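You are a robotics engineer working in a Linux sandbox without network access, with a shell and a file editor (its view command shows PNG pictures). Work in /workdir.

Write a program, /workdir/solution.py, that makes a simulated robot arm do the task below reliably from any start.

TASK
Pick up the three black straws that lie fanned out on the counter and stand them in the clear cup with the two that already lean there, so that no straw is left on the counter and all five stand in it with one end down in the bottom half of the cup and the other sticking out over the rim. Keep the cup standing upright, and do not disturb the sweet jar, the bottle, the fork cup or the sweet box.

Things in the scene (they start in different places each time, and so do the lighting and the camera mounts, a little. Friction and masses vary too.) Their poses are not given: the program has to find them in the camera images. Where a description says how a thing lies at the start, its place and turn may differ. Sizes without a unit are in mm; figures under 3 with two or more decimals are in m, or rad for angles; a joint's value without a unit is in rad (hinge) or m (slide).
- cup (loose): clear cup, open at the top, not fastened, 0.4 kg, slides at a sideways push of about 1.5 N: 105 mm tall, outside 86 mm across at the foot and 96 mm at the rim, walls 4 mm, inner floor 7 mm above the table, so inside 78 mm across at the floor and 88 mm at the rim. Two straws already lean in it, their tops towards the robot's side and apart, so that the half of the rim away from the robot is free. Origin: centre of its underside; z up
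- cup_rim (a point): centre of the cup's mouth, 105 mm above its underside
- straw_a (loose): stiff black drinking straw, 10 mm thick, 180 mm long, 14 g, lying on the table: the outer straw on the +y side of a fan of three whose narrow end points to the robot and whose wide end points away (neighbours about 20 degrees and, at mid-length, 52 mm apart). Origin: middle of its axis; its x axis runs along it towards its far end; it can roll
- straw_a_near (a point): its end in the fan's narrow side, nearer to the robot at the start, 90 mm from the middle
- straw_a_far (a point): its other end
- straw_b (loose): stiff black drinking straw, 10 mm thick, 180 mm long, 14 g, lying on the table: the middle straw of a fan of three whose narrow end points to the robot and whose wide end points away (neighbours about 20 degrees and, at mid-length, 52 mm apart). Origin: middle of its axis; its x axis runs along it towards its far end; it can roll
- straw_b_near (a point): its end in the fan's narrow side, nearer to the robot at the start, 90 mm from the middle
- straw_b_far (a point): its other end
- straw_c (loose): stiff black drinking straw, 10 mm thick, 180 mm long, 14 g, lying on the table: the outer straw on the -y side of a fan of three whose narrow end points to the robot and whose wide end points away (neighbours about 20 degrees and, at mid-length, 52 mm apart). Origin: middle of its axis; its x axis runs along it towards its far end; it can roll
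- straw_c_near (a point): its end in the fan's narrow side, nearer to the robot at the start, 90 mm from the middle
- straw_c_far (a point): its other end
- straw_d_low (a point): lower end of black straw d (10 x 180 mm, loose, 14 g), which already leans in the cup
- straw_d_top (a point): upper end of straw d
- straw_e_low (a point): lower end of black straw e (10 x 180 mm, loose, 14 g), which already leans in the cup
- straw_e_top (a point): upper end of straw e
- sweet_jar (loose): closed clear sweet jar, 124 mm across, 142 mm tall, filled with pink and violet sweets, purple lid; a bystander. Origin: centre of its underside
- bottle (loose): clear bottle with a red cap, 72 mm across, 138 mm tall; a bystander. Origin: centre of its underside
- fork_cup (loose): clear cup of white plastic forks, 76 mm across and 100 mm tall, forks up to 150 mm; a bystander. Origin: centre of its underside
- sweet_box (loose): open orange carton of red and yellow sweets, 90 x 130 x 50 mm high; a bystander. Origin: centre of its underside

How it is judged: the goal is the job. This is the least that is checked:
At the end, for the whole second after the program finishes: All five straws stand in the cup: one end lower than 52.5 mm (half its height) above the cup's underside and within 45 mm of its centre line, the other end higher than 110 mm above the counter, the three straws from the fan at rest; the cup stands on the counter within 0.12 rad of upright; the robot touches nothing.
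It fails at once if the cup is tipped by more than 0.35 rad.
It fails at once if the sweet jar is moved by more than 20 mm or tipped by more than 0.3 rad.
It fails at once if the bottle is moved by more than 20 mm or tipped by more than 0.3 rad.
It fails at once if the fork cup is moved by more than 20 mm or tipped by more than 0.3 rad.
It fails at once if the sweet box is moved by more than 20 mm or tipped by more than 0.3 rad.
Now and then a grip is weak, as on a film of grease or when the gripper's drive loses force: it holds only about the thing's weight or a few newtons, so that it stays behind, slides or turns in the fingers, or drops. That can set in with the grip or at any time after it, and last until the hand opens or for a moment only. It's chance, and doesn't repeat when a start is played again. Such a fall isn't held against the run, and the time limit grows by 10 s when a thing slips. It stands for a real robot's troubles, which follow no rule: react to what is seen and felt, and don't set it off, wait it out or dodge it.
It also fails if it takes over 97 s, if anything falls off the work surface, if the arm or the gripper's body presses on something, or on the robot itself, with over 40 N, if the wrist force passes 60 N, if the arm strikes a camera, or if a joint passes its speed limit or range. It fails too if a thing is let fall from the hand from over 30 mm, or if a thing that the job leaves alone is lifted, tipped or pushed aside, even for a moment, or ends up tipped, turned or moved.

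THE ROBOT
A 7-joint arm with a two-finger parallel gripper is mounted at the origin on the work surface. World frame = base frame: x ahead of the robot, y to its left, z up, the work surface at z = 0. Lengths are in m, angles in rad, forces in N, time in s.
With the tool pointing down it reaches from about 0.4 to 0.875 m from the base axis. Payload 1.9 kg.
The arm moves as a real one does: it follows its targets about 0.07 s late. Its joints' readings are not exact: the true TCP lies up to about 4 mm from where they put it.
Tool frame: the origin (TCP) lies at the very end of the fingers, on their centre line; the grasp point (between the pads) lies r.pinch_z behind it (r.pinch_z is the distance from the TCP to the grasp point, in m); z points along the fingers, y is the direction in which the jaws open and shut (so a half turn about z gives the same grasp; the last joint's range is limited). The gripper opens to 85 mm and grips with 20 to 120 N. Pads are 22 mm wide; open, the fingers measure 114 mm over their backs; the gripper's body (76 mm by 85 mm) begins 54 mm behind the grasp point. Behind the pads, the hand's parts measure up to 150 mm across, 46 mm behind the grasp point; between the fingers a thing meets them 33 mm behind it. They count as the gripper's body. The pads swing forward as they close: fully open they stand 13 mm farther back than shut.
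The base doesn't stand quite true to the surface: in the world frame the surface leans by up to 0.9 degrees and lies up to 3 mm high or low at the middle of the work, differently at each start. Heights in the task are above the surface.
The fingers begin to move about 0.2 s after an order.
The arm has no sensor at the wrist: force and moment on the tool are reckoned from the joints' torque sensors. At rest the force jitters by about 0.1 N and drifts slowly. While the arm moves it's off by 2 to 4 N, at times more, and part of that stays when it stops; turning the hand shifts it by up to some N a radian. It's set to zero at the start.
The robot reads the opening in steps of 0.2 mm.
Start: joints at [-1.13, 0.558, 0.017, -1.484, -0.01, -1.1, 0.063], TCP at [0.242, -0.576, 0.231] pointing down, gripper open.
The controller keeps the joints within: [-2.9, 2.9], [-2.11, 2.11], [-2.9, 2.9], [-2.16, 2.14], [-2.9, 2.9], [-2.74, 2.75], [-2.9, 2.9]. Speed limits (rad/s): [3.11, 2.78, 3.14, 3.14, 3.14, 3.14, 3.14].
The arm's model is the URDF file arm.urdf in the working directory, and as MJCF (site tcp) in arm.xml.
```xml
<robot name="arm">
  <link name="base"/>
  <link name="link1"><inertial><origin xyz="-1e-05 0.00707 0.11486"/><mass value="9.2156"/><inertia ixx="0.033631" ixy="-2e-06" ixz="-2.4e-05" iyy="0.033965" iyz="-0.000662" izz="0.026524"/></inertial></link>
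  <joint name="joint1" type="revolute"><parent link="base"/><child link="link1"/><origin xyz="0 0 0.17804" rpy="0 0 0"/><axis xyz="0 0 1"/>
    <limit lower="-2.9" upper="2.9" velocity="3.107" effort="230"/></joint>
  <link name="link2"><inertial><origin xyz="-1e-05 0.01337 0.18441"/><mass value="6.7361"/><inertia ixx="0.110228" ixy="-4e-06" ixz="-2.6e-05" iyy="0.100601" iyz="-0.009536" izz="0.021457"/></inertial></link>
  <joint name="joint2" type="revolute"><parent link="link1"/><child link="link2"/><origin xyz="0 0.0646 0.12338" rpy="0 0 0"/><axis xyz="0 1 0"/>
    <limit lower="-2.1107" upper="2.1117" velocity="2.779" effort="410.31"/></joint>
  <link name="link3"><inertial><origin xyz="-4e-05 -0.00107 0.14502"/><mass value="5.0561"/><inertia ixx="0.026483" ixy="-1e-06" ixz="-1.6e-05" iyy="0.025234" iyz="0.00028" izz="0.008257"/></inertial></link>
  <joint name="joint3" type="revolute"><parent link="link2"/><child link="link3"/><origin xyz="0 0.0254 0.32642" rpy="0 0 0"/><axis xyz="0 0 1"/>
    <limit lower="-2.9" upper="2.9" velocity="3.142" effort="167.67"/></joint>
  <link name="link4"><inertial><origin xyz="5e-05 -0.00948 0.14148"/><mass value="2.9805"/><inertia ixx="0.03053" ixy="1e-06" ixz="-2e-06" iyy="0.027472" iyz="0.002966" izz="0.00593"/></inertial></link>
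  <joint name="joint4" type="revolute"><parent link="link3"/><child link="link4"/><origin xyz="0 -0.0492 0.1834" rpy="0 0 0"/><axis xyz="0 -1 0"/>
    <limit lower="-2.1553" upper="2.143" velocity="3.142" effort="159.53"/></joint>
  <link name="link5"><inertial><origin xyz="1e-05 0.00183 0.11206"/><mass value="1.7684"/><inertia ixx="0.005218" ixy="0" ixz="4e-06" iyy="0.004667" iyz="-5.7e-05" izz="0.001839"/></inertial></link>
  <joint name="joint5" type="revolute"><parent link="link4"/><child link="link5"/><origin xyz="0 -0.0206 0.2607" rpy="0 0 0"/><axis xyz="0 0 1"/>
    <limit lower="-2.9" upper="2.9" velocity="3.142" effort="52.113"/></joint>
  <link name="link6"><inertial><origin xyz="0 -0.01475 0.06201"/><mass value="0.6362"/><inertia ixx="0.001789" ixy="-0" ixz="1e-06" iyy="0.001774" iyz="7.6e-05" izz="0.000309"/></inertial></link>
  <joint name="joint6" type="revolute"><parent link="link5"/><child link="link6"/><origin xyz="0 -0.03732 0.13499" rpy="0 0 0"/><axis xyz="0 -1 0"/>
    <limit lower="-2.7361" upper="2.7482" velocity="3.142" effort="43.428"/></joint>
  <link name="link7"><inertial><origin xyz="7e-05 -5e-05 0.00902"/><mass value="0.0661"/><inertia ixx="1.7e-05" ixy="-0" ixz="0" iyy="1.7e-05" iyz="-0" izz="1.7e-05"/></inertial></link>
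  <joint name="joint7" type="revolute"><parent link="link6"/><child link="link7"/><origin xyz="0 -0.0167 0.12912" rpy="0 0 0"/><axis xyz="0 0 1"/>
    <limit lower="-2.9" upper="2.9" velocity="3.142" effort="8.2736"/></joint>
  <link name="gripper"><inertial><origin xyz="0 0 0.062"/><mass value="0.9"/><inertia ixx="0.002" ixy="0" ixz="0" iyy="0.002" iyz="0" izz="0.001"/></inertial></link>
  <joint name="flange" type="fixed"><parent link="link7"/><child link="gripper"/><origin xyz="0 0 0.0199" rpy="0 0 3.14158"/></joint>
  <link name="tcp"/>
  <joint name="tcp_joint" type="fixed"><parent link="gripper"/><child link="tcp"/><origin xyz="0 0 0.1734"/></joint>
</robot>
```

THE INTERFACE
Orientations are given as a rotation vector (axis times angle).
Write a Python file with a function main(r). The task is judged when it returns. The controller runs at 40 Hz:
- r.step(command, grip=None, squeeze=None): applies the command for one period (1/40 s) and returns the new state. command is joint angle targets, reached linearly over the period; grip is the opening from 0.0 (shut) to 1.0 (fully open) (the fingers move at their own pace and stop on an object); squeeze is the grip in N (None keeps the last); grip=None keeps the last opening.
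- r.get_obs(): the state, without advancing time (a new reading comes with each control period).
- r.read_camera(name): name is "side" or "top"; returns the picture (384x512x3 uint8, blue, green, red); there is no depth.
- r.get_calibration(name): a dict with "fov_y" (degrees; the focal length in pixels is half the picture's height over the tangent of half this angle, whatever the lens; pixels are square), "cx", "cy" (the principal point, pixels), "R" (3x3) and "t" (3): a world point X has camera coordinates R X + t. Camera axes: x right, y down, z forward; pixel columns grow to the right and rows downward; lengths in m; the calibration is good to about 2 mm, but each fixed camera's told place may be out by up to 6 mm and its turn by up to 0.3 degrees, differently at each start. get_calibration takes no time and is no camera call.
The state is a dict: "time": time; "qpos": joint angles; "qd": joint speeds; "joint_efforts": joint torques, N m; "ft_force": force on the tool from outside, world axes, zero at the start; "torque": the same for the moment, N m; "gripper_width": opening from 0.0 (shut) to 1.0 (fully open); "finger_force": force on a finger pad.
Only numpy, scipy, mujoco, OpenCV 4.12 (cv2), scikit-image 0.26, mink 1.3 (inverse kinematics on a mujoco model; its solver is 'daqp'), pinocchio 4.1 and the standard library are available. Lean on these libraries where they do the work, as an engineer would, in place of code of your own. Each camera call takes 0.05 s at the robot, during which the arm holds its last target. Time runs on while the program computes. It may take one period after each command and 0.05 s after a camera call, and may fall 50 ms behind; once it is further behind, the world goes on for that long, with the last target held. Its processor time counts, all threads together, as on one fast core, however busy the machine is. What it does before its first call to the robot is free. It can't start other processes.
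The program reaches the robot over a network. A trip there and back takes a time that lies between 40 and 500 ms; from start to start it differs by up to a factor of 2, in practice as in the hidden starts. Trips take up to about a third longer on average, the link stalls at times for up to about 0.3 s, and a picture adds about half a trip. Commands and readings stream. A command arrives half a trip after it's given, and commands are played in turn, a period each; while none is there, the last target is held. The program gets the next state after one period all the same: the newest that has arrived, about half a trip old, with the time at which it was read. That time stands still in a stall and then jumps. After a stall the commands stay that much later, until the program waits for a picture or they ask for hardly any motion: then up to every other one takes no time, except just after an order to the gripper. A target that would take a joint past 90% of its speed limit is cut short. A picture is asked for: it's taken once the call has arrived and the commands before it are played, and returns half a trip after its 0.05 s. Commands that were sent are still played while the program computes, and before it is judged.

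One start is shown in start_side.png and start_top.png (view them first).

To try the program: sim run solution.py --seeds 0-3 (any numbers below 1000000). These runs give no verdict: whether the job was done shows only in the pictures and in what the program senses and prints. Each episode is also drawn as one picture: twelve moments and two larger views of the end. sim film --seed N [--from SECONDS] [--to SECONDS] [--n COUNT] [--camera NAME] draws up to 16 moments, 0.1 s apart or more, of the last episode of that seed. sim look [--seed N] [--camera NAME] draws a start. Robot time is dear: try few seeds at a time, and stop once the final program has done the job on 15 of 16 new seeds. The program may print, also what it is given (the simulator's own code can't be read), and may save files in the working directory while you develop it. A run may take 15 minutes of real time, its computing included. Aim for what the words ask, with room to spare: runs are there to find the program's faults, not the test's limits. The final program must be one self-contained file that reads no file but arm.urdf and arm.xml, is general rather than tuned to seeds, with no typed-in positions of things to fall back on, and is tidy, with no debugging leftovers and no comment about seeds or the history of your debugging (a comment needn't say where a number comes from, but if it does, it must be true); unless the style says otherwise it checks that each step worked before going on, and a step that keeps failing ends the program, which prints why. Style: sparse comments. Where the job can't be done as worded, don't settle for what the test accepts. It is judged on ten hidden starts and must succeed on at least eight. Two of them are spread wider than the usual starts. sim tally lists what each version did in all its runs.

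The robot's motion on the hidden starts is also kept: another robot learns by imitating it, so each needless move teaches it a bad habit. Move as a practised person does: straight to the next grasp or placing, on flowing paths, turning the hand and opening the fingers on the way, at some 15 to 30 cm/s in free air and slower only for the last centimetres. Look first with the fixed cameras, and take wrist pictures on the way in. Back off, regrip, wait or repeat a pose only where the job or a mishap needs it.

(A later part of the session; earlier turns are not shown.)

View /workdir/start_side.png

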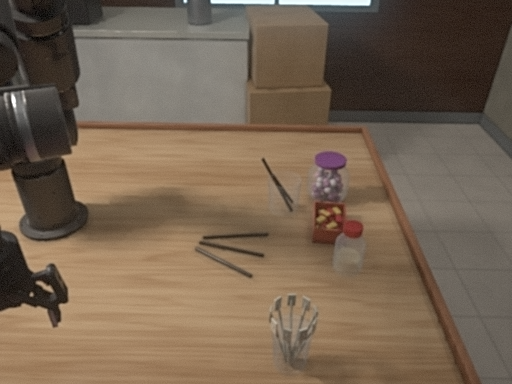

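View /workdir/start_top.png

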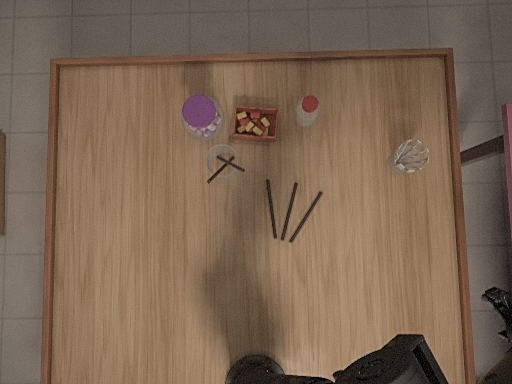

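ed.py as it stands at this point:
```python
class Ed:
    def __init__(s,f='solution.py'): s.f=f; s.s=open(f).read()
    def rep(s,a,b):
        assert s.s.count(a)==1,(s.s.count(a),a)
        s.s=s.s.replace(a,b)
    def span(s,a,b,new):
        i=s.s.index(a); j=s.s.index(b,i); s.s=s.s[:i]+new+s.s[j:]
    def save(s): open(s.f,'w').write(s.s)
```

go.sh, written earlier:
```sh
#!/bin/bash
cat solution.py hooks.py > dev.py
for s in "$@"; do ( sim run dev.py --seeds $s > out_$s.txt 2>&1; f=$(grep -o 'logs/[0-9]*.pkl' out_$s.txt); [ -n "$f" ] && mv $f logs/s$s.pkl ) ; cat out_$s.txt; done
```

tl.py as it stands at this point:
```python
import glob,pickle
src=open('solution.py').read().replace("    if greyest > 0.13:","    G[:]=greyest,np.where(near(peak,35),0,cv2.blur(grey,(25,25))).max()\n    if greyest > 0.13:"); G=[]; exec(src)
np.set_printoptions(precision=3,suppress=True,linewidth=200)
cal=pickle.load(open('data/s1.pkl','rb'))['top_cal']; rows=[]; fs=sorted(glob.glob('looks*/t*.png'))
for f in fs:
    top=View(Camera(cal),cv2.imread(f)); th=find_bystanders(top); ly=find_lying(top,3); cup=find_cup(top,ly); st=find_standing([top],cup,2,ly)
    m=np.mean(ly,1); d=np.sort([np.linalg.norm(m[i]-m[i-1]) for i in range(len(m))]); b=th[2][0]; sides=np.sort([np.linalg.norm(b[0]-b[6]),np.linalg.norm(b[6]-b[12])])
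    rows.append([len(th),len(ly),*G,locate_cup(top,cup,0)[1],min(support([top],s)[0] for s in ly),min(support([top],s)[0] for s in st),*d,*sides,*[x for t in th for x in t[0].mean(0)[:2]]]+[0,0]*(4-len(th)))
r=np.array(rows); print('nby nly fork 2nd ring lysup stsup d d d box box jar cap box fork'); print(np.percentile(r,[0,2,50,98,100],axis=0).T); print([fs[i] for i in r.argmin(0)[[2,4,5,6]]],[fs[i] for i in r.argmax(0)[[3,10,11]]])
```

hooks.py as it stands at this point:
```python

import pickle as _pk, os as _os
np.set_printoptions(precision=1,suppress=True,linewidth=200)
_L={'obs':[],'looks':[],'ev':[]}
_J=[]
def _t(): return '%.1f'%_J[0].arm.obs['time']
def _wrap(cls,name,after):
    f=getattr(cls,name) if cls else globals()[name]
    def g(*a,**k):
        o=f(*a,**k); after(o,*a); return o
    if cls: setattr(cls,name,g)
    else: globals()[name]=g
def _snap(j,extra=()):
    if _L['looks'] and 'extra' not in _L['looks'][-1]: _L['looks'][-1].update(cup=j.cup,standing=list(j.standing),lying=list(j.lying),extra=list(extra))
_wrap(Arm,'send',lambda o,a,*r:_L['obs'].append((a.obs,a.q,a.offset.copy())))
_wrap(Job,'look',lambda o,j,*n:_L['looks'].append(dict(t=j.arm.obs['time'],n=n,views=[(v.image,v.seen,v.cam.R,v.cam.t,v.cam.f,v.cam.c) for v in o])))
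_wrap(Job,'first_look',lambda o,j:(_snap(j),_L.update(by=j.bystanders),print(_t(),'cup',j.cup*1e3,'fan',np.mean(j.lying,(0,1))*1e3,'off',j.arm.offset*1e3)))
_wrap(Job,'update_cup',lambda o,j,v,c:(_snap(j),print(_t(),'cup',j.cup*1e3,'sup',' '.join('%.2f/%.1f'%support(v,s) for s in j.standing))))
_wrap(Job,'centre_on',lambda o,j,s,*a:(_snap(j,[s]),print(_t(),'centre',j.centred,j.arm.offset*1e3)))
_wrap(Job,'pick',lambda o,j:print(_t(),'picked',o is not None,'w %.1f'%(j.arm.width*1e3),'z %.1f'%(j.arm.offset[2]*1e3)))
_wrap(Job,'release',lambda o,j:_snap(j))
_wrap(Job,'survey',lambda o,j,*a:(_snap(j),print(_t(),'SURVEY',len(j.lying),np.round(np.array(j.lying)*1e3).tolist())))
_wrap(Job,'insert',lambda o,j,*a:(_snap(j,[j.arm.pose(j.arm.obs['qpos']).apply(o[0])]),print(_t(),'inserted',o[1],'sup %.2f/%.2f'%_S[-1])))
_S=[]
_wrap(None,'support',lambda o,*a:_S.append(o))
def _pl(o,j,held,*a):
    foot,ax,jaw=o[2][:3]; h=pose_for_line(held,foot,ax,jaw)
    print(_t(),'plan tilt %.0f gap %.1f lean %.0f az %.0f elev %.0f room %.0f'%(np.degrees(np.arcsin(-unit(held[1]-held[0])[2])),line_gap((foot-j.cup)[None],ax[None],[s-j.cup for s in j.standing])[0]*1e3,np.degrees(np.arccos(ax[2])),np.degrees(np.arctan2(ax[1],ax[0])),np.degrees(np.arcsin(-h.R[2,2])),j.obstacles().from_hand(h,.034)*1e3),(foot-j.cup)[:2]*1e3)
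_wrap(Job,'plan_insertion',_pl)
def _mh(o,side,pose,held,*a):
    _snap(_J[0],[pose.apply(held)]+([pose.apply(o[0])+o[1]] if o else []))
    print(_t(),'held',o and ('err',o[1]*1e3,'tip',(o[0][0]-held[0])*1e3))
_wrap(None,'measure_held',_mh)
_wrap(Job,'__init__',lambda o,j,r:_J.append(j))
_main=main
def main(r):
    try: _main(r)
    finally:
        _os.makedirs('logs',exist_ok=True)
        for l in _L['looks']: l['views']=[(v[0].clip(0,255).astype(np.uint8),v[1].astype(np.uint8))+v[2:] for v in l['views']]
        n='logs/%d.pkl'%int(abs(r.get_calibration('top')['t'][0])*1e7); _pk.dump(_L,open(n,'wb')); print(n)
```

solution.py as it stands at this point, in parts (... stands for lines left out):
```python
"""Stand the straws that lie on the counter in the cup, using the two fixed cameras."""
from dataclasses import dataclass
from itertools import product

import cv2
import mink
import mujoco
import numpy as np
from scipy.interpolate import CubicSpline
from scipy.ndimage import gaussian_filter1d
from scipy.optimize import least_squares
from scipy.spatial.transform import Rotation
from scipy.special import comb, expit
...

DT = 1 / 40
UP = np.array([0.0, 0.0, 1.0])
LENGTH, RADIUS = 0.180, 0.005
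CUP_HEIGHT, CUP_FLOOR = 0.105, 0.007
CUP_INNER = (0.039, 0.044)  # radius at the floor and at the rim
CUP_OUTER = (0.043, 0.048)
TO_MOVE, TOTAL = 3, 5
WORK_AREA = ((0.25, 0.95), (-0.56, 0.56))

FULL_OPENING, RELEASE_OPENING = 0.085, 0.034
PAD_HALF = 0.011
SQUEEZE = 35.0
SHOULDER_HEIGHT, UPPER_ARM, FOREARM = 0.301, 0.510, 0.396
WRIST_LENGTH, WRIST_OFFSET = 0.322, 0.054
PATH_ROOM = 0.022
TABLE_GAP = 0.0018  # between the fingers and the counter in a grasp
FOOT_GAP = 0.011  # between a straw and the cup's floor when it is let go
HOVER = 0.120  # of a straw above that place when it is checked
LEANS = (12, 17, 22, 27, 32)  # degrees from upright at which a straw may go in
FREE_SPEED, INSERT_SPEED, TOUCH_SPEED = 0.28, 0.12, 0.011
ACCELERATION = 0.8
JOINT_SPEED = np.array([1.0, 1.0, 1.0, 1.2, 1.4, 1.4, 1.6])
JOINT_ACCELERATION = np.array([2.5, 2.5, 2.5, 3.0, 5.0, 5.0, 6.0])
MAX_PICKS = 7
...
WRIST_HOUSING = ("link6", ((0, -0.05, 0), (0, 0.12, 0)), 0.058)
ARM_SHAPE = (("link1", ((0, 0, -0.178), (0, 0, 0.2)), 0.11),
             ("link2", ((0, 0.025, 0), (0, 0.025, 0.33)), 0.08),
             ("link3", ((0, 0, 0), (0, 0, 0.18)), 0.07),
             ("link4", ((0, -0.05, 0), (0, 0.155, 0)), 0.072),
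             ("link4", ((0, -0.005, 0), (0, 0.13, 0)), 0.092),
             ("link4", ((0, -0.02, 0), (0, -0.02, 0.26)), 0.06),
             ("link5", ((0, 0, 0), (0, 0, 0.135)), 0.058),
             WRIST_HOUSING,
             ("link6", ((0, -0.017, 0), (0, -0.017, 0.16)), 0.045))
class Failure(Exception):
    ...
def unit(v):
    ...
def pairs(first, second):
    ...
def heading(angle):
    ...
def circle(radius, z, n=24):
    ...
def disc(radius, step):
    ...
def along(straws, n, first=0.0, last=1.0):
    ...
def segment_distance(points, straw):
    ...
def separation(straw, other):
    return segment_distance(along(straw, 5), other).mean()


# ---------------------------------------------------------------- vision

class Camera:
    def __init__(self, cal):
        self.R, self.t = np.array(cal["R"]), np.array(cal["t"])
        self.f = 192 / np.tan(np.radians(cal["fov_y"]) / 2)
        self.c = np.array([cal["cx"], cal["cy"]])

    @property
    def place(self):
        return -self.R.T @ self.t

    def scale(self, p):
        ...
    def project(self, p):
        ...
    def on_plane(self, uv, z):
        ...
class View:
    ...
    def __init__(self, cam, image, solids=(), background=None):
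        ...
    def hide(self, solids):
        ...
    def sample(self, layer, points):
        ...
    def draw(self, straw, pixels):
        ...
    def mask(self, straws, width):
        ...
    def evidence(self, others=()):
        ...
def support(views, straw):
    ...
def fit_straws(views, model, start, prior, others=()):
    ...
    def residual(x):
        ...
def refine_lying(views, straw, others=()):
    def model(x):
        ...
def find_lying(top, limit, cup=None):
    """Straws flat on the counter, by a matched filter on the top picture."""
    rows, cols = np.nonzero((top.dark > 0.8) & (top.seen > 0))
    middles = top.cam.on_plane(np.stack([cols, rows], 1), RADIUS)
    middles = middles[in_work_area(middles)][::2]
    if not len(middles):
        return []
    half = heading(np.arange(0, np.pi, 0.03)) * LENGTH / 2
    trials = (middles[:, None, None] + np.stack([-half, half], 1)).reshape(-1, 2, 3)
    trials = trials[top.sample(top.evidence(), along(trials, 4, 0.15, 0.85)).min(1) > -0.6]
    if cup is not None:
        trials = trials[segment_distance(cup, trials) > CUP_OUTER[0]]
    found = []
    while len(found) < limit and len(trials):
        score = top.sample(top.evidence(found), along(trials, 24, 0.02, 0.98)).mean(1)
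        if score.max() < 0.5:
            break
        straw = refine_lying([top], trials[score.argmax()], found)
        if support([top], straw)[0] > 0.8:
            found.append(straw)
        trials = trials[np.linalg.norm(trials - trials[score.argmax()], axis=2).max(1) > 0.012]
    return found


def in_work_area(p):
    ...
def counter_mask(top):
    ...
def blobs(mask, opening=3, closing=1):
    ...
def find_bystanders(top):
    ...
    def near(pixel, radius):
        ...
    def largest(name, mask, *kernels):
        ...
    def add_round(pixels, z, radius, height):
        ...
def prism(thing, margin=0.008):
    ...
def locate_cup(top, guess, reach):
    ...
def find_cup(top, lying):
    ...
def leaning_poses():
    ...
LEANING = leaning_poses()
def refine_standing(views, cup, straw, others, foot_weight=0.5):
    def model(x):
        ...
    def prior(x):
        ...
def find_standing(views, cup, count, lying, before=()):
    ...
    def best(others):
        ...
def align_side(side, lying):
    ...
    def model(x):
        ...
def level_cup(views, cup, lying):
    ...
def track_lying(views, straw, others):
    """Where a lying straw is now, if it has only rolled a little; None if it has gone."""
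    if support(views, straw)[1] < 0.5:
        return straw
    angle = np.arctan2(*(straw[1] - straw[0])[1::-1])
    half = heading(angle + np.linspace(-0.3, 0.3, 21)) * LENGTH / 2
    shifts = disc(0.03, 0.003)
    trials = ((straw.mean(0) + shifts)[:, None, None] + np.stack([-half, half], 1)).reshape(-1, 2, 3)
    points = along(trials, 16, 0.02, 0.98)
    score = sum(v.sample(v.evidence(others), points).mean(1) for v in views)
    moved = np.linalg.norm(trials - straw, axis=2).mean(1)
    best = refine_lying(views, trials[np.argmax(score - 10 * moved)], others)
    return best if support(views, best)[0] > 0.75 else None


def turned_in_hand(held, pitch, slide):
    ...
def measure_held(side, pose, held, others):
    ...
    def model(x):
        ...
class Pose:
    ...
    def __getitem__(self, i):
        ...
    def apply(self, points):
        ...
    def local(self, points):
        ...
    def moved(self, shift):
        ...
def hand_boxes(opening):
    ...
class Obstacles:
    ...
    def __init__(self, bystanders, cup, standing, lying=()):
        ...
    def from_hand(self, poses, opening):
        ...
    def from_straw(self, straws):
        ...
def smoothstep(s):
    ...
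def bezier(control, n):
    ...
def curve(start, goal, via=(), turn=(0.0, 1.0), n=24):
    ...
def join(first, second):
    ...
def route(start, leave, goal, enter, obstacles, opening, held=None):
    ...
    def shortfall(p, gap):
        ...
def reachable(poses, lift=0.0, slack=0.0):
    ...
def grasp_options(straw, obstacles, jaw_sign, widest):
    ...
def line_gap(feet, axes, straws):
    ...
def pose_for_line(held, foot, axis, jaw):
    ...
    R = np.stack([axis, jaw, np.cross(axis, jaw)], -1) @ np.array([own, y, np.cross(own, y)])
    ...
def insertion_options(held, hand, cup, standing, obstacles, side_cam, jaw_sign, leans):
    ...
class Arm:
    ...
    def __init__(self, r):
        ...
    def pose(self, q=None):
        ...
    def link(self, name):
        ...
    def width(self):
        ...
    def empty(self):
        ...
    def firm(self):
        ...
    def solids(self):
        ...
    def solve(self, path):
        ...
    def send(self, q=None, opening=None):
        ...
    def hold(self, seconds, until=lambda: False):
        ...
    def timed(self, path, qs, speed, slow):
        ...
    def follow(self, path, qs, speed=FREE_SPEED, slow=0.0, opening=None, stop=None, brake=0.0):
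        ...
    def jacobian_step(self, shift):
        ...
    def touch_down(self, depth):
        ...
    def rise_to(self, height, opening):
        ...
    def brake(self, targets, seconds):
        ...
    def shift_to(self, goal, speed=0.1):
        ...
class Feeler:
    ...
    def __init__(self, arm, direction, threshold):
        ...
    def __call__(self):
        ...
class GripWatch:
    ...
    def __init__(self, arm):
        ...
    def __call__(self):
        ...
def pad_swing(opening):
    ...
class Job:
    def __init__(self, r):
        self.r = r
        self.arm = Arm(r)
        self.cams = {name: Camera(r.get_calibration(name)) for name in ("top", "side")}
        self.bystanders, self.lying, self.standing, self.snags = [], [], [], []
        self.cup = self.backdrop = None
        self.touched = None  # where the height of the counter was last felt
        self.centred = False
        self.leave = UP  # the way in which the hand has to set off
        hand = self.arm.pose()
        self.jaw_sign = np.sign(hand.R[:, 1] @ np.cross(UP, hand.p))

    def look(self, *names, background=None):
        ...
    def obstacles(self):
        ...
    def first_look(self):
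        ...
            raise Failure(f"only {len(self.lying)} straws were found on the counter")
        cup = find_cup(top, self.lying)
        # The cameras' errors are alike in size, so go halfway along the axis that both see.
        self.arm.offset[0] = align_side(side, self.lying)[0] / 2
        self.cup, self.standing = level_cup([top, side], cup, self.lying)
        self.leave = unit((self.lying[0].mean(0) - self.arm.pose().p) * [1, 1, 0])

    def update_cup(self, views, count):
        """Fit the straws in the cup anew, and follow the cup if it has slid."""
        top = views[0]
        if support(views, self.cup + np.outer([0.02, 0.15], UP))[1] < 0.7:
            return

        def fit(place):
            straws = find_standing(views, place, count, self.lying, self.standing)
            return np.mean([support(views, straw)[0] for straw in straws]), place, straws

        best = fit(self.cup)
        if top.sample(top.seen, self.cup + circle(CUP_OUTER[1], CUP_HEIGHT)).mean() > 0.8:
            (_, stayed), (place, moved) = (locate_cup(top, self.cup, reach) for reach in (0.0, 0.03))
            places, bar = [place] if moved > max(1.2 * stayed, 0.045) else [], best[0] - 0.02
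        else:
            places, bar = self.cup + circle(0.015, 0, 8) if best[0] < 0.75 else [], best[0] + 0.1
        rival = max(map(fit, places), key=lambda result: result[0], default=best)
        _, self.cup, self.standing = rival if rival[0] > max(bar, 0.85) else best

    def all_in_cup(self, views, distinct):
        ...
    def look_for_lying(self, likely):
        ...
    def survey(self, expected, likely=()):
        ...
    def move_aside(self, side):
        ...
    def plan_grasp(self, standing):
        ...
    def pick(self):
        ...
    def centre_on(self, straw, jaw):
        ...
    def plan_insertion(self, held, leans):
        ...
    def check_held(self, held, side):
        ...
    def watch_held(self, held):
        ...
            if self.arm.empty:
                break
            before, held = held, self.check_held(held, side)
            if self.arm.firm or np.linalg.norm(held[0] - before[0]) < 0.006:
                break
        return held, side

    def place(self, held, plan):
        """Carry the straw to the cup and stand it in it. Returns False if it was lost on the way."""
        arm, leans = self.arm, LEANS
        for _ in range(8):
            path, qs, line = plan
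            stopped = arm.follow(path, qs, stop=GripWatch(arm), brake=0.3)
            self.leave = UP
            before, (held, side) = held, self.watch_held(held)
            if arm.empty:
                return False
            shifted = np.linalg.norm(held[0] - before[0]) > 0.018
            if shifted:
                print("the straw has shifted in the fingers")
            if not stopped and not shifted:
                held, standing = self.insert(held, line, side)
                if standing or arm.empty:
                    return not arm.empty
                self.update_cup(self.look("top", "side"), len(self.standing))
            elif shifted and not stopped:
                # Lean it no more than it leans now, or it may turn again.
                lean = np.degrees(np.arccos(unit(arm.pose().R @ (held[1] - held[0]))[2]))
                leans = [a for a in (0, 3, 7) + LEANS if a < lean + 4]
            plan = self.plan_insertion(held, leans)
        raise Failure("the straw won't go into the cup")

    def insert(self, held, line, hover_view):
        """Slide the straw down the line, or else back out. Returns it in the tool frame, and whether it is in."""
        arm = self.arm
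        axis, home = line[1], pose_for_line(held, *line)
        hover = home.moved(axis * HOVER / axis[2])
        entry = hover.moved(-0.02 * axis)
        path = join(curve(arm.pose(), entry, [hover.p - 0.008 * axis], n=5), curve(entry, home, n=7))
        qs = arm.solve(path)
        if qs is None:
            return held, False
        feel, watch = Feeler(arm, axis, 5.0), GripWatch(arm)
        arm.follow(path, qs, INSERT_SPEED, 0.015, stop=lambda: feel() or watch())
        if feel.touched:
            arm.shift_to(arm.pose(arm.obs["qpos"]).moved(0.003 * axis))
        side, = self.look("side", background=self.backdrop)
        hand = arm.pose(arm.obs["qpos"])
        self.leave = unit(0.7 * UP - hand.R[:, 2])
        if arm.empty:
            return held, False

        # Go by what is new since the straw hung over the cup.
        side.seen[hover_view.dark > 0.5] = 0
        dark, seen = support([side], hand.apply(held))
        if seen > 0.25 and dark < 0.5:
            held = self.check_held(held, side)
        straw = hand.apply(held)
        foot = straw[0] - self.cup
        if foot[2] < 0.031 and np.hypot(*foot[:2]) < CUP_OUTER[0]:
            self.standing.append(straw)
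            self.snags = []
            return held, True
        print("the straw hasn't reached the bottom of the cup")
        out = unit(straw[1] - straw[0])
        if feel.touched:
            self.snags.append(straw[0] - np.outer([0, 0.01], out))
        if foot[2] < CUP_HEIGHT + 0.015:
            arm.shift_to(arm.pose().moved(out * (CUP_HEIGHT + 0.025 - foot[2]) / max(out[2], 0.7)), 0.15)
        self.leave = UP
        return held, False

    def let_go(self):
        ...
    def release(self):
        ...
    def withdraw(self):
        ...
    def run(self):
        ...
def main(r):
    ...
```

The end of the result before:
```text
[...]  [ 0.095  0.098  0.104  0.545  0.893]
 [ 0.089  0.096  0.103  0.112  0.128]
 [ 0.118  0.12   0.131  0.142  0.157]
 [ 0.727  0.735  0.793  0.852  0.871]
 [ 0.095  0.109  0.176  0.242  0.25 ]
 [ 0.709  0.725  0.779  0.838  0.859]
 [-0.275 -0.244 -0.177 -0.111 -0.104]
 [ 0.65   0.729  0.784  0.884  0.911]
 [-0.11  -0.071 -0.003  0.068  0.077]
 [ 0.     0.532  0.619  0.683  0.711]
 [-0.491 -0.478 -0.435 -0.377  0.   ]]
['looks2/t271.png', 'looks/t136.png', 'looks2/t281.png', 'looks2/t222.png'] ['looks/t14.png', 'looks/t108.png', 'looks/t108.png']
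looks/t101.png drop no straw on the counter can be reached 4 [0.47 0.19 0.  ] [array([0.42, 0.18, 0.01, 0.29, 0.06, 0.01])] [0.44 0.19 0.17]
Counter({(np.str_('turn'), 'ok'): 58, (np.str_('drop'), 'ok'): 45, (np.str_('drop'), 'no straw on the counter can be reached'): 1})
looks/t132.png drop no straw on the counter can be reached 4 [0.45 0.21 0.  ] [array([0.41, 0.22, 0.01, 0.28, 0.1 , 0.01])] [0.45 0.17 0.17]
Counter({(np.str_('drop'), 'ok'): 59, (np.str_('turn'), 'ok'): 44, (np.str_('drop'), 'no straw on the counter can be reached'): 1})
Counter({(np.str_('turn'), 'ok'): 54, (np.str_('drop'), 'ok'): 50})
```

```bash
cd /workdir; export OMP_NUM_THREADS=1 OPENBLAS_NUM_THREADS=1; cat >> tl.py <<'E'
bad=[i for i in range(len(r)) if r[i,9]>.125 or r[i,5]<.85 or r[i,2]<.14 or r[i,3]>.125 or r[i,6]<.85]
tiles=[]
for i in bad:
    print(fs[i],r[i,:10]); im=cv2.imread(fs[i]); top=View(Camera(cal),im); find_bystanders(top); ly=find_lying(top,3)
    for s in ly: cv2.polylines(im,[top.cam.project(s).astype(np.int32)],False,(0,255,0))
    cv2.putText(im,fs[i],(5,55),0,.6,(255,255,255)); tiles.append(np.vstack([im[40:300],cv2.cvtColor((top.dark*255).astype(np.uint8),8)[140:280]]))
while len(tiles)%4: tiles.append(tiles[0]*0)
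cv2.imwrite('z.png',np.vstack([np.hstack(tiles[i:i+4]) for i in range(0,len(tiles),4)]))
E
python3 tl.py | tail -n +22
```

View /workdir/z.png

```text
['looks2/t271.png', 'looks/t136.png', 'looks2/t281.png', 'looks2/t222.png'] ['looks/t14.png', 'looks/t108.png', 'looks/t108.png']
looks/t102.png [4.    3.    0.16  0.06  0.104 0.849 0.984 0.048 0.049 0.095]
looks/t124.png [4.    3.    0.134 0.049 0.103 0.947 0.992 0.051 0.056 0.106]
looks/t14.png [4.    3.    0.17  0.137 0.094 1.    0.996 0.049 0.05  0.098]
looks2/t215.png [4.    3.    0.209 0.082 0.098 0.99  0.993 0.098 0.804 0.893]
looks2/t222.png [4.    3.    0.202 0.045 0.092 1.    0.773 0.052 0.054 0.103]
looks2/t231.png [4.    3.    0.164 0.051 0.095 1.    0.844 0.05  0.053 0.1  ]
looks2/t235.png [4.    3.    0.201 0.071 0.082 0.991 0.994 0.102 0.545 0.554]
looks2/t253.png [4.    3.    0.161 0.046 0.111 0.999 0.965 0.049 0.71  0.716]
looks2/t271.png [3.    3.    0.118 0.063 0.06  0.999 0.985 0.05  0.055 0.102]
looks2/t280.png [4.    3.    0.19  0.046 0.089 0.997 0.989 0.187 0.513 0.628]
looks2/t281.png [4.    3.    0.202 0.045 0.086 0.809 0.971 0.049 0.05  0.097]
looks2/t315.png [3.    3.    0.125 0.062 0.084 0.861 0.988 0.05  0.051 0.098]
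looks2/t321.png [4.    3.    0.173 0.086 0.082 1.    0.983 0.05  0.573 0.577]
looks2/t330.png [4.    3.    0.14  0.087 0.092 0.859 0.995 0.05  0.052 0.1  ]
```

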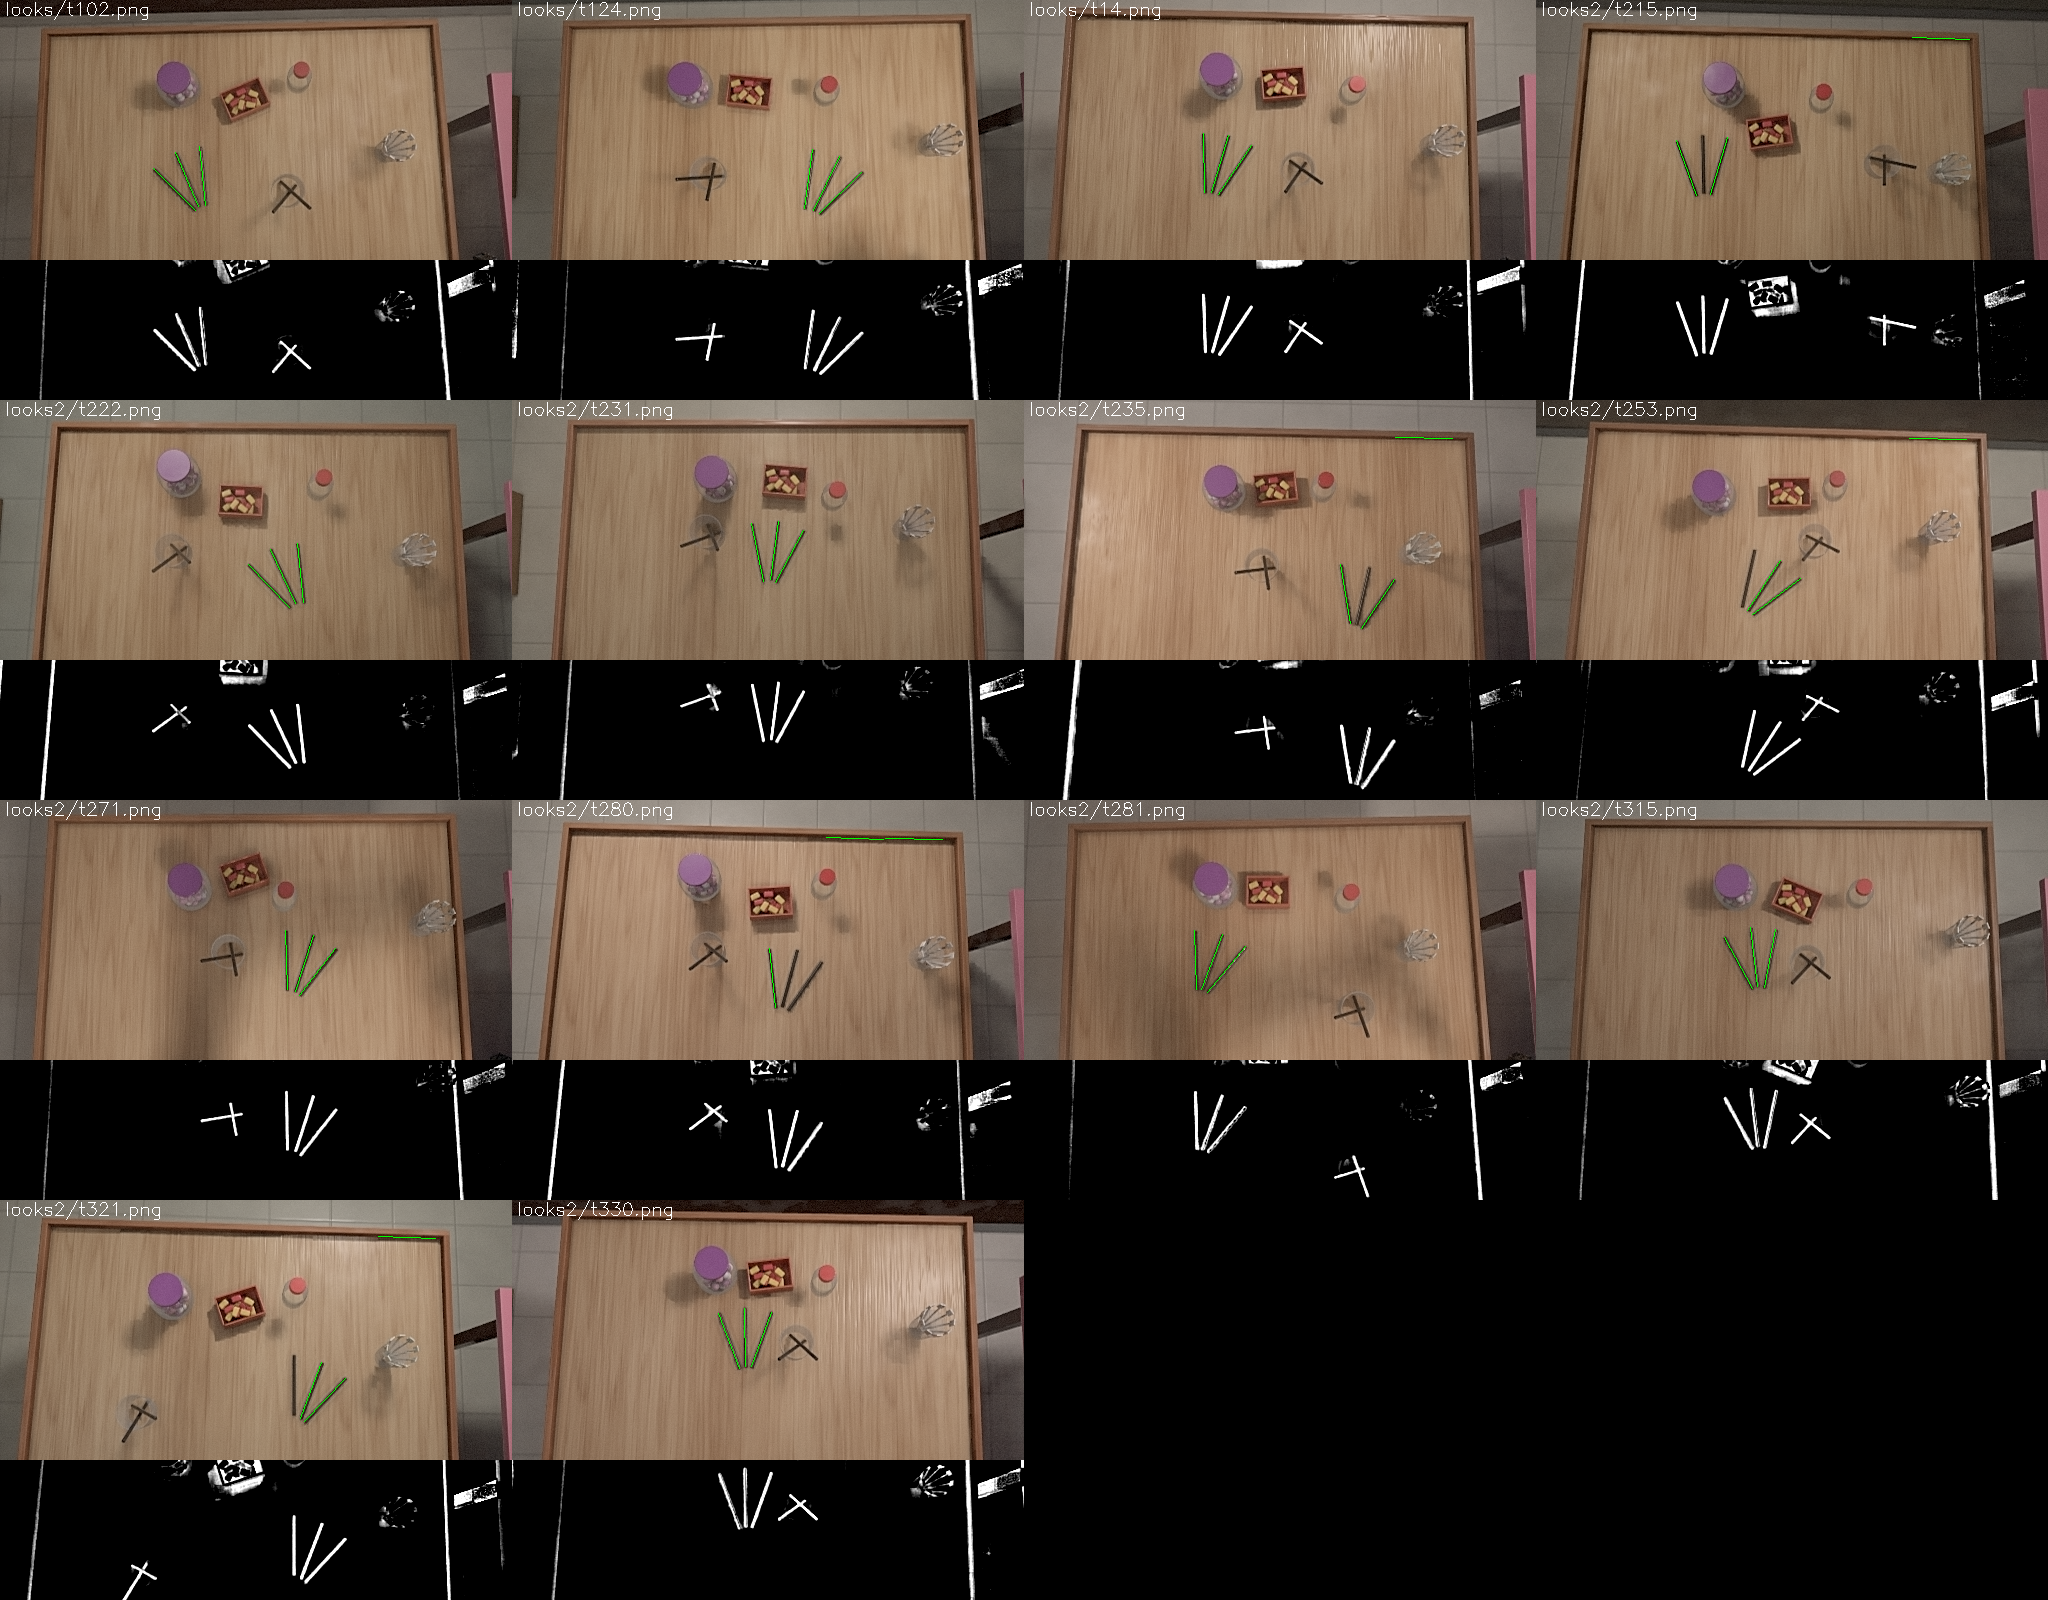

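```bash
cd /workdir; export OMP_NUM_THREADS=1 OPENBLAS_NUM_THREADS=1; python3 - <<'E'
from ed import Ed
e=Ed()
e.rep('''    rows, cols = np.nonzero((top.dark > 0.8) & (top.seen > 0))
''','''    top = copy(top)
    top.dark = cv2.morphologyEx(top.dark, cv2.MORPH_CLOSE, np.ones((2, 2), np.uint8), anchor=(0, 0)) if 0 else fill_gloss(top.dark)
    rows, cols = np.nonzero((top.dark > 0.8) & (top.seen > 0))
'''.replace("cv2.morphologyEx(top.dark, cv2.MORPH_CLOSE, np.ones((2, 2), np.uint8), anchor=(0, 0)) if 0 else fill_gloss(top.dark)","cv2.morphologyEx(top.dark, cv2.MORPH_CLOSE, np.ones((3, 3), np.uint8))  # fills in highlights"))
e.rep("from dataclasses","from copy import copy\nfrom dataclasses")
e.rep("middles[in_work_area(middles)][::2]","middles[in_work_area(middles) & (np.linalg.norm(middles, axis=1) < REACH)][::2]")
e.rep("TO_MOVE, TOTAL = 3, 5\n","TO_MOVE, TOTAL = 3, 5\nREACH = 0.86\n")
e.rep("support(views, best)[0] > 0.75","support(views, best)[0] > 0.68")
e.rep("greyest > 0.13","greyest > 0.1")
e.save()
E
sed -i 's/greyest > 0.13/greyest > 0.1/g' tl.py; python3 tl.py | sed -n '1,11p'; python3 fake.py | tail -22
```

```text
nby nly fork 2nd ring lysup stsup d d d box box jar cap box fork
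[[ 4.     4.     4.     4.     4.   ]
 [ 3.     3.     3.     3.     3.   ]
 [ 0.118  0.147  0.196  0.24   0.249]
 [ 0.039  0.041  0.063  0.12   0.137]
 [ 0.047  0.06   0.093  0.119  0.126]
 [ 0.779  0.845  0.989  1.     1.   ]
 [ 0.773  0.906  0.991  0.999  1.   ]
 [ 0.047  0.048  0.051  0.055  0.056]
 [ 0.049  0.05   0.054  0.057  0.058]
 [ 0.095  0.098  0.104  0.11   0.112]
 [  4.    -6.    -0.07  27.   -30.     8.77   4.06  28.13   0.99   1.54   2.27]]
n tilt gap lean az elev room zmax cpu q6 q7
[[   2.     -6.      8.99   12.   -120.      8.69   10.56   28.26    0.06    0.56    1.53]
 [   2.      0.      9.75   12.    -40.     11.58   12.16   28.72    0.09    0.67    1.66]
 [   2.     20.     10.99   17.      0.     32.     20.43   29.29    0.13    1.12    2.08]
 [   2.     25.     11.36   22.     30.     42.     29.8    29.77    0.17    1.53    2.34]
 [   2.     25.     11.65   22.     50.     42.     32.58   31.36    1.07    2.06    2.49]]
[[   3.     -6.      2.16   12.   -140.      7.29    6.52   27.26    0.07    0.57    0.97]
 [   3.      0.5     4.77   12.   -110.     21.34   11.79   28.16    0.12    0.85    1.43]
 [   3.     25.      8.01   17.      5.     36.22   15.87   29.42    0.17    1.34    2.22]
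 [   3.     25.     10.31   27.    140.     44.55   22.5    29.84    0.3     1.76    2.49]
 [   3.     25.     10.62   32.    160.     50.17   25.72   31.89    0.59    1.84    2.57]]
[[   4.     -6.     -0.07   12.   -140.      8.77   -4.51   25.      0.09    0.54    0.52]
 [   4.      5.5     3.82   12.   -129.     27.      9.88   28.25    0.13    0.76    1.38]
 [   4.     25.      5.8    22.     10.     37.     14.1    29.22    0.19    1.21    2.06]
 [   4.     25.      8.91   27.     90.     50.17   20.95   30.2     0.32    1.67    2.52]
 [   4.     25.      9.81   32.    150.     52.     26.2    36.64    0.99    1.77    2.56]]
[[23.32  3.18  0.29  0.02]
 [24.55  3.27  0.29  0.03]
 [25.46  3.83  0.3   0.03]
 [26.86  4.19  0.3   0.04]
 [27.7   4.47  0.37  0.05]]
```

```bash
cd /workdir; ./go.sh 106 500 501 502 | cut -c1-170; sim tally | tail -2
```

```text
seed 106: ran (31.8 s, 0.73 s of it while the program computed)
  peaks (forces smoothed over 0.04 s; joint_speed as a share of its limit): {'wrist_N': 24.21, 'joint_speed': 0.5}
  printed:
    0.3 cup [505.  217.7  -1.2] fan [ 528.6 -215.6    5. ] off [0.9 0.  0. ]
    5.4 cup [505.  217.7  -1.2] sup 0.97/1.0 0.98/1.0
    5.4 plan tilt 25 gap 12.1 lean 17 az 50 elev 41 room 27 [-21.   6.]
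    5.6 centre True [ 0.4  1.7 -1.1]
    5.6 picked True w 7.9 z -1.1
    8.5 held ('err', array([-0.8,  0.3,  0.1]), 'tip', array([ 1.2,  0. , -0.7]))
    10.2 inserted True sup 0.92/0.50
    14.6 cup [505.  217.7  -1.2] sup 0.98/2.0 0.97/1.9 0.98/1.5
    14.6 plan tilt 25 gap 10.6 lean 12 az 30 elev 34 room 16 [-15.  18.]
    14.7 picked True w 8.0 z -1.5
    17.8 held ('err', array([-0.1,  0.1, -0.1]), 'tip', array([-0.9,  0. ,  0.5]))
    19.4 inserted True sup 0.87/0.34
    24.0 cup [505.  217.7  -1.2] sup 0.94/1.0 0.98/1.0 1.00/1.0 1.00/1.0
    24.0 plan tilt -6 gap 4.7 lean 17 az -160 elev 7 room 4 [-3. 27.]
    24.1 picked True w 8.0 z -2.2
    26.8 held ('err', array([-1. ,  0.4,  0.3]), 'tip', array([-3.3,  0. ,  0.1]))
    28.6 inserted True sup 0.77/0.49
    30.3 cup [505.  217.7  -1.2] sup 0.91/2.0 0.86/2.0 0.87/2.0 0.91/2.0 0.90/2.0
    30.3 SURVEY 0 []
    all five straws stand in the cup
    logs/127003.pkl
seed 106 drawn, picture: /workdir/pics/film_21_106.png
1 run
seed 500: ran (31.04 s, 0.81 s of it while the program computed)
  peaks (forces smoothed over 0.04 s; joint_speed as a share of its limit): {'wrist_N': 12.85, 'joint_speed': 0.5}
  printed:
    0.2 cup [649.3 174.5  -5. ] fan [ 557.5 -215.9    5. ] off [-4.4  0.   0. ]
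    4.7 cup [649.3 174.5  -5. ] sup 0.94/1.9 0.97/1.8
    4.7 plan tilt 20 gap 10.9 lean 22 az -20 elev 42 room 24 [-6. 18.]
    5.0 centre True [-4.3 -0.5  2.3]
    5.0 picked True w 7.9 z 2.3
    7.7 held ('err', array([1.7, 0.6, 0.2]), 'tip', array([2.8, 0. , 0. ]))
    9.4 inserted True sup 0.93/0.47
    14.1 cup [649.3 174.5  -5. ] sup 0.96/1.4 0.97/1.3 0.99/0.9
    14.1 plan tilt 25 gap 9.8 lean 12 az -20 elev 36 room 21 [ 3. 24.]
    14.2 picked True w 7.9 z 0.8
    16.9 held ('err', array([-0.7,  0.4,  0.2]), 'tip', array([ 1.8,  0. , -0.4]))
    18.6 inserted True sup 0.95/0.56
    23.0 cup [649.3 174.5  -5. ] sup 0.94/1.3 0.99/1.2 0.96/1.3 0.98/1.2
    23.0 plan tilt 25 gap 7.0 lean 12 az -30 elev 37 room 19 [12. 24.]
    23.2 picked True w 8.0 z 3.0
    26.1 held ('err', array([0.1, 0.5, 0.3]), 'tip', array([ 2.7,  0. , -0.2]))
    27.9 inserted True sup 0.97/0.51
    29.6 cup [649.3 174.5  -5. ] sup 0.99/2.0 0.91/1.8 0.96/2.0 0.97/2.0 0.98/2.0
    29.6 SURVEY 0 []
    all five straws stand in the cup
    logs/282833.pkl
seed 500 drawn, picture: /workdir/pics/film_22_500.png
1 run
seed 501: ran (33.23 s, 0.74 s of it while the program computed)
  peaks (forces smoothed over 0.04 s; joint_speed as a share of its limit): {'wrist_N': 17.21, 'joint_speed': 0.5}
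  printed:
    0.3 cup [ 487.7 -244.     1.5] fan [445.  255.1   5. ] off [4.6 0.  0. ]
    6.4 cup [ 487.7 -244.     1.5] sup 0.96/2.0 0.95/2.0
    6.4 plan tilt 25 gap 11.4 lean 22 az 0 elev 46 room 33 [-15.  15.]
    6.7 centre True [ 4.2 -1.5 -4. ]
    6.7 picked True w 7.9 z -4.0
    9.4 held ('err', array([-6.4,  1.7,  0.8]), 'tip', array([ 5.5,  0. , -2.6]))
    11.1 inserted True sup 0.75/0.16
    15.7 cup [ 487.7 -244.     1.5] sup 0.96/2.0 0.94/2.0 0.98/2.0
    15.7 plan tilt 25 gap 10.9 lean 12 az 0 elev 34 room 12 [ 0. 21.]
    15.8 picked True w 7.9 z -4.6
    18.7 held ('err', array([-0.5,  0.6,  0.1]), 'tip', array([ 1. ,  0. , -0.4]))
    20.4 inserted True sup 0.57/0.20
    25.1 cup [ 487.7 -244.     1.5] sup 0.98/2.0 0.95/2.0 0.94/2.0 0.97/2.0
    25.1 plan tilt 25 gap 6.8 lean 12 az -10 elev 34 room 13 [ 3. 27.]
    25.3 picked True w 8.0 z -5.3
    28.3 held ('err', array([-0.5,  0.7,  0.2]), 'tip', array([ 1.7,  0. , -0.8]))
    30.0 inserted True sup 0.72/0.19
    31.8 cup [ 487.7 -244.     1.5] sup 0.96/2.0 0.91/1.9 0.91/2.0 0.97/2.0 0.96/2.0
    31.8 SURVEY 0 []
    all five straws stand in the cup
    logs/564815.pkl
seed 501 drawn, picture: /workdir/pics/film_23_501.png
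1 run
seed 502: ran (36.09 s, 0.96 s of it while the program computed)
  peaks (forces smoothed over 0.04 s; joint_speed as a share of its limit): {'wrist_N': 26.95, 'joint_speed': 0.5}
  printed:
    0.3 cup [641.3 106.6   3.5] fan [ 596.1 -105.9    5. ] off [0.3 0.  0. ]
    5.6 cup [641.3 106.6   3.5] sup 0.00/0.0 0.00/0.0
    5.6 plan tilt -0 gap 10.3 lean 22 az 0 elev 11 room 15 [-15.  18.]
    6.1 centre False [0.3 0.  0.4]
    6.1 picked True w 8.2 z 0.4
    9.5 held ('err', array([-0.2,  0.6,  0.4]), 'tip', array([4.1, 0. , 0.4]))
    11.3 inserted True sup 0.86/0.58
    16.6 cup [641.3 106.6   3.5] sup 0.95/1.0 0.99/0.9 0.99/1.0
    16.6 plan tilt -6 gap 4.1 lean 27 az 10 elev 9 room 9 [-21.  18.]
    17.0 centre True [ 1.6 -4.1 -1.6]
    17.0 picked True w 8.2 z -1.6
    20.7 held ('err', array([ 3.6,  0. , -0.2]), 'tip', array([-0.5,  0. ,  2.6]))
    20.7 plan tilt -5 gap 4.1 lean 27 az 10 elev 10 room 10 [-21.  18.]
    21.6 held ('err', array([-1.4,  0.4,  0.1]), 'tip', array([0.8, 0. , 1.7]))
    23.4 inserted True sup 0.80/0.47
    28.3 cup [641.3 106.6   3.5] sup 0.94/0.6 1.00/0.1 0.94/0.5 1.00/0.0
    28.3 plan tilt 25 gap 7.2 lean 12 az 130 elev 31 room 12 [-15. -21.]
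    28.4 picked True w 8.0 z -1.9
    31.1 held ('err', array([0.2, 0.3, 0.1]), 'tip', array([ 1.1,  0. , -0.9]))
    32.8 inserted True sup 0.90/0.43
    34.6 cup [641.3 106.6   3.5] sup 0.96/1.8 0.93/2.0 0.94/2.0 0.93/2.0 0.96/1.8
    34.6 SURVEY 0 []
    all five straws stand in the cup
    logs/614003.pkl
seed 502 drawn, picture: /workdir/pics/film_24_502.png
1 run
version 6, dev.py: 4 runs, on seeds 106,500-502; peak wrist force 27 N, highest fall 3 mm, largest shift of a thing to be left alone 0 mm
The program as it stands hasn't run.
```

```bash
cd /workdir; export OMP_NUM_THREADS=1 OPENBLAS_NUM_THREADS=1; python3 - <<'E'
from ed import Ed
e=Ed()
e.rep("    def update_cup(self, views, count):","    def update_cup(self, views, count, in_hand=()):")
e.rep("find_standing(views, place, count, self.lying, self.standing)","find_standing(views, place, count, [*self.lying, *in_hand], self.standing)")
e.rep("max(bar, 0.85) else best\n","max(bar, 0.85) else best\n        self.outdated &= min(support(views, straw)[1] for straw in self.standing) < 0.7\n")
e.rep("        self.centred = False\n","        self.centred = False\n        self.outdated = False  # whether the straws in the cup have gone unseen since one was added\n")
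e.rep("            self.snags = []\n","            self.snags, self.outdated = [], True\n")
e.rep("            if not stopped and not shifted:\n","            if not stopped and not shifted and not self.line_blocked(held, line):\n")
e.rep("    def place(self",'''    def line_blocked(self, held, line):
        """If the arm hid the cup during the grasp, see now whether a straw has settled in the way."""
        if not self.outdated:
            return False
        self.update_cup(self.look("top", "side"), len(self.standing), [self.arm.pose().apply(held)])
        self.outdated = False
        foot, axis, _ = line
        return line_gap((foot - self.cup)[None], axis[None], [s - self.cup for s in self.standing])[0] < 0.001

    def place(self''')
e.save()
E
python3 -m pyflakes solution.py 2>/dev/null; awk 'length>120{print FILENAME": "FNR}' solution.py; ./go.sh 502 | cut -c1-150
```

```text
seed 502: ran (35.57 s, 1.32 s of it while the program computed)
  peaks (forces smoothed over 0.04 s; joint_speed as a share of its limit): {'wrist_N': 26.96, 'joint_speed': 0.5}
  printed:
    0.3 cup [641.3 106.6   3.5] fan [ 596.1 -105.9    5. ] off [0.3 0.  0. ]
    5.9 cup [641.3 106.6   3.5] sup 0.00/0.0 0.00/0.0
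    5.9 plan tilt -0 gap 10.3 lean 22 az 0 elev 11 room 15 [-15.  18.]
    6.4 centre False [0.3 0.  0.4]
    6.4 picked True w 8.2 z 0.4
    9.8 held ('err', array([0.3, 0.6, 0.3]), 'tip', array([3.6, 0. , 0.5]))
    11.5 inserted True sup 0.85/0.58
    16.9 cup [641.3 106.6   3.5] sup 0.96/1.0 0.99/0.9 0.99/1.0
    16.9 plan tilt -6 gap 4.1 lean 27 az 10 elev 9 room 8 [-21.  18.]
    17.5 centre True [ 1.3 -4.7 -1.5]
    17.5 picked True w 8.2 z -1.5
    21.0 held ('err', array([1.1, 0.5, 0.2]), 'tip', array([2.9, 0. , 0.6]))
    22.9 inserted True sup 0.88/0.47
    27.8 cup [641.3 106.6   3.5] sup 0.92/0.6 0.99/0.1 0.95/0.5 0.99/0.0
    27.8 plan tilt 25 gap 7.2 lean 12 az 130 elev 31 room 13 [-15. -21.]
    27.9 picked True w 8.0 z -1.9
    30.6 held ('err', array([0.6, 0.3, 0.1]), 'tip', array([ 1.3,  0. , -1.1]))
    32.2 inserted True sup 0.89/0.43
    34.1 cup [641.3 106.6   3.5] sup 0.98/1.8 0.95/2.0 0.96/2.0 0.96/2.0 0.97/1.8
    34.1 SURVEY 0 []
    all five straws stand in the cup
    logs/614003.pkl
seed 502 drawn, picture: /workdir/pics/film_25_502.png
1 run
Traceback (most recent call last):
  File "<stdin>", line 9, in <module>
  File "/workdir/ed.py", line 4, in rep
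    assert s.s.count(a)==1,(s.s.count(a),a)
           ^^^^^^^^^^^^^^^
AssertionError: (2, '    def place(self')
```

```bash
cd /workdir; export OMP_NUM_THREADS=1 OPENBLAS_NUM_THREADS=1; python3 - <<'E' && awk 'length>120{print FILENAME": "FNR}' solution.py && ./go.sh 502 | cut -c1-150
from ed import Ed
e=Ed()
e.rep("    def update_cup(self, views, count):","    def update_cup(self, views, count, in_hand=()):")
e.rep("find_standing(views, place, count, self.lying, self.standing)","find_standing(views, place, count, [*self.lying, *in_hand], self.standing)")
e.rep("max(bar, 0.85) else best\n","max(bar, 0.85) else best\n        self.outdated &= min(support(views, straw)[1] for straw in self.standing) < 0.7\n")
e.rep("        self.centred = False\n","        self.centred = False\n        self.outdated = False  # whether the straws in the cup have gone unseen since one was added\n")
e.rep("            self.snags = []\n","            self.snags, self.outdated = [], True\n")
e.rep("            if not stopped and not shifted:\n","            if not stopped and not shifted and not self.line_blocked(held, line):\n")
e.rep("    def place(self, held",'''    def line_blocked(self, held, line):
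        """If the arm hid the cup during the grasp, see now whether a straw has settled in the way."""
        if not self.outdated:
            return False
        self.update_cup(self.look("top", "side"), len(self.standing), [self.arm.pose().apply(held)])
        self.outdated = False
        foot, axis, _ = line
        return line_gap((foot - self.cup)[None], axis[None], [s - self.cup for s in self.standing])[0] < 0.001

    def place(self, held''')
e.save()
h=Ed('hooks.py'); h.rep("lambda o,j,v,c:","lambda o,j,v,*c:"); h.save()
E
```

```text
seed 502: ran (34.98 s, 1.14 s of it while the program computed)
  peaks (forces smoothed over 0.04 s; joint_speed as a share of its limit): {'wrist_N': 26.96, 'joint_speed': 0.5}
  printed:
    0.3 cup [641.3 106.6   3.5] fan [ 596.1 -105.9    5. ] off [0.3 0.  0. ]
    5.6 cup [641.3 106.6   3.5] sup 0.00/0.0 0.00/0.0
    5.6 plan tilt -0 gap 10.3 lean 22 az 0 elev 11 room 15 [-15.  18.]
    6.2 centre False [0.3 0.  0.4]
    6.2 picked True w 8.2 z 0.4
    9.5 held ('err', array([-0.3,  0.6,  0.4]), 'tip', array([4. , 0. , 0.5]))
    11.4 inserted True sup 0.87/0.58
    16.7 cup [641.3 106.6   3.5] sup 0.95/1.0 1.00/0.8 0.99/1.0
    16.7 plan tilt -6 gap 5.5 lean 22 az -10 elev 11 room 6 [-9. 27.]
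    17.1 centre True [ 1.7 -4.1 -1.5]
    17.1 picked True w 8.2 z -1.5
    20.1 held ('err', array([1.6, 0.3, 0.1]), 'tip', array([1.4, 0. , 0.5]))
    21.9 inserted True sup 0.90/0.49
    26.9 cup [641.3 106.6   3.5] sup 0.94/0.6 0.76/0.0 0.95/0.5 0.00/0.0
    26.9 plan tilt 25 gap 8.0 lean 17 az 140 elev 41 room 14 [ -9. -24.]
    27.0 picked True w 8.0 z -1.8
    29.5 held ('err', array([1.3, 0.2, 0. ]), 'tip', array([0.3, 0. , 0.6]))
    29.9 cup [641.3 106.6   3.5] sup 0.97/1.0 0.89/1.0 0.85/1.0 0.89/1.0
    31.7 inserted True sup 0.83/0.49
    33.5 cup [641.3 106.6   3.5] sup 0.93/2.0 0.94/1.8 0.90/1.8 0.95/2.0 0.93/1.8
    33.5 SURVEY 0 []
    all five straws stand in the cup
    logs/614003.pkl
seed 502 drawn, picture: /workdir/pics/film_26_502.png
1 run
```

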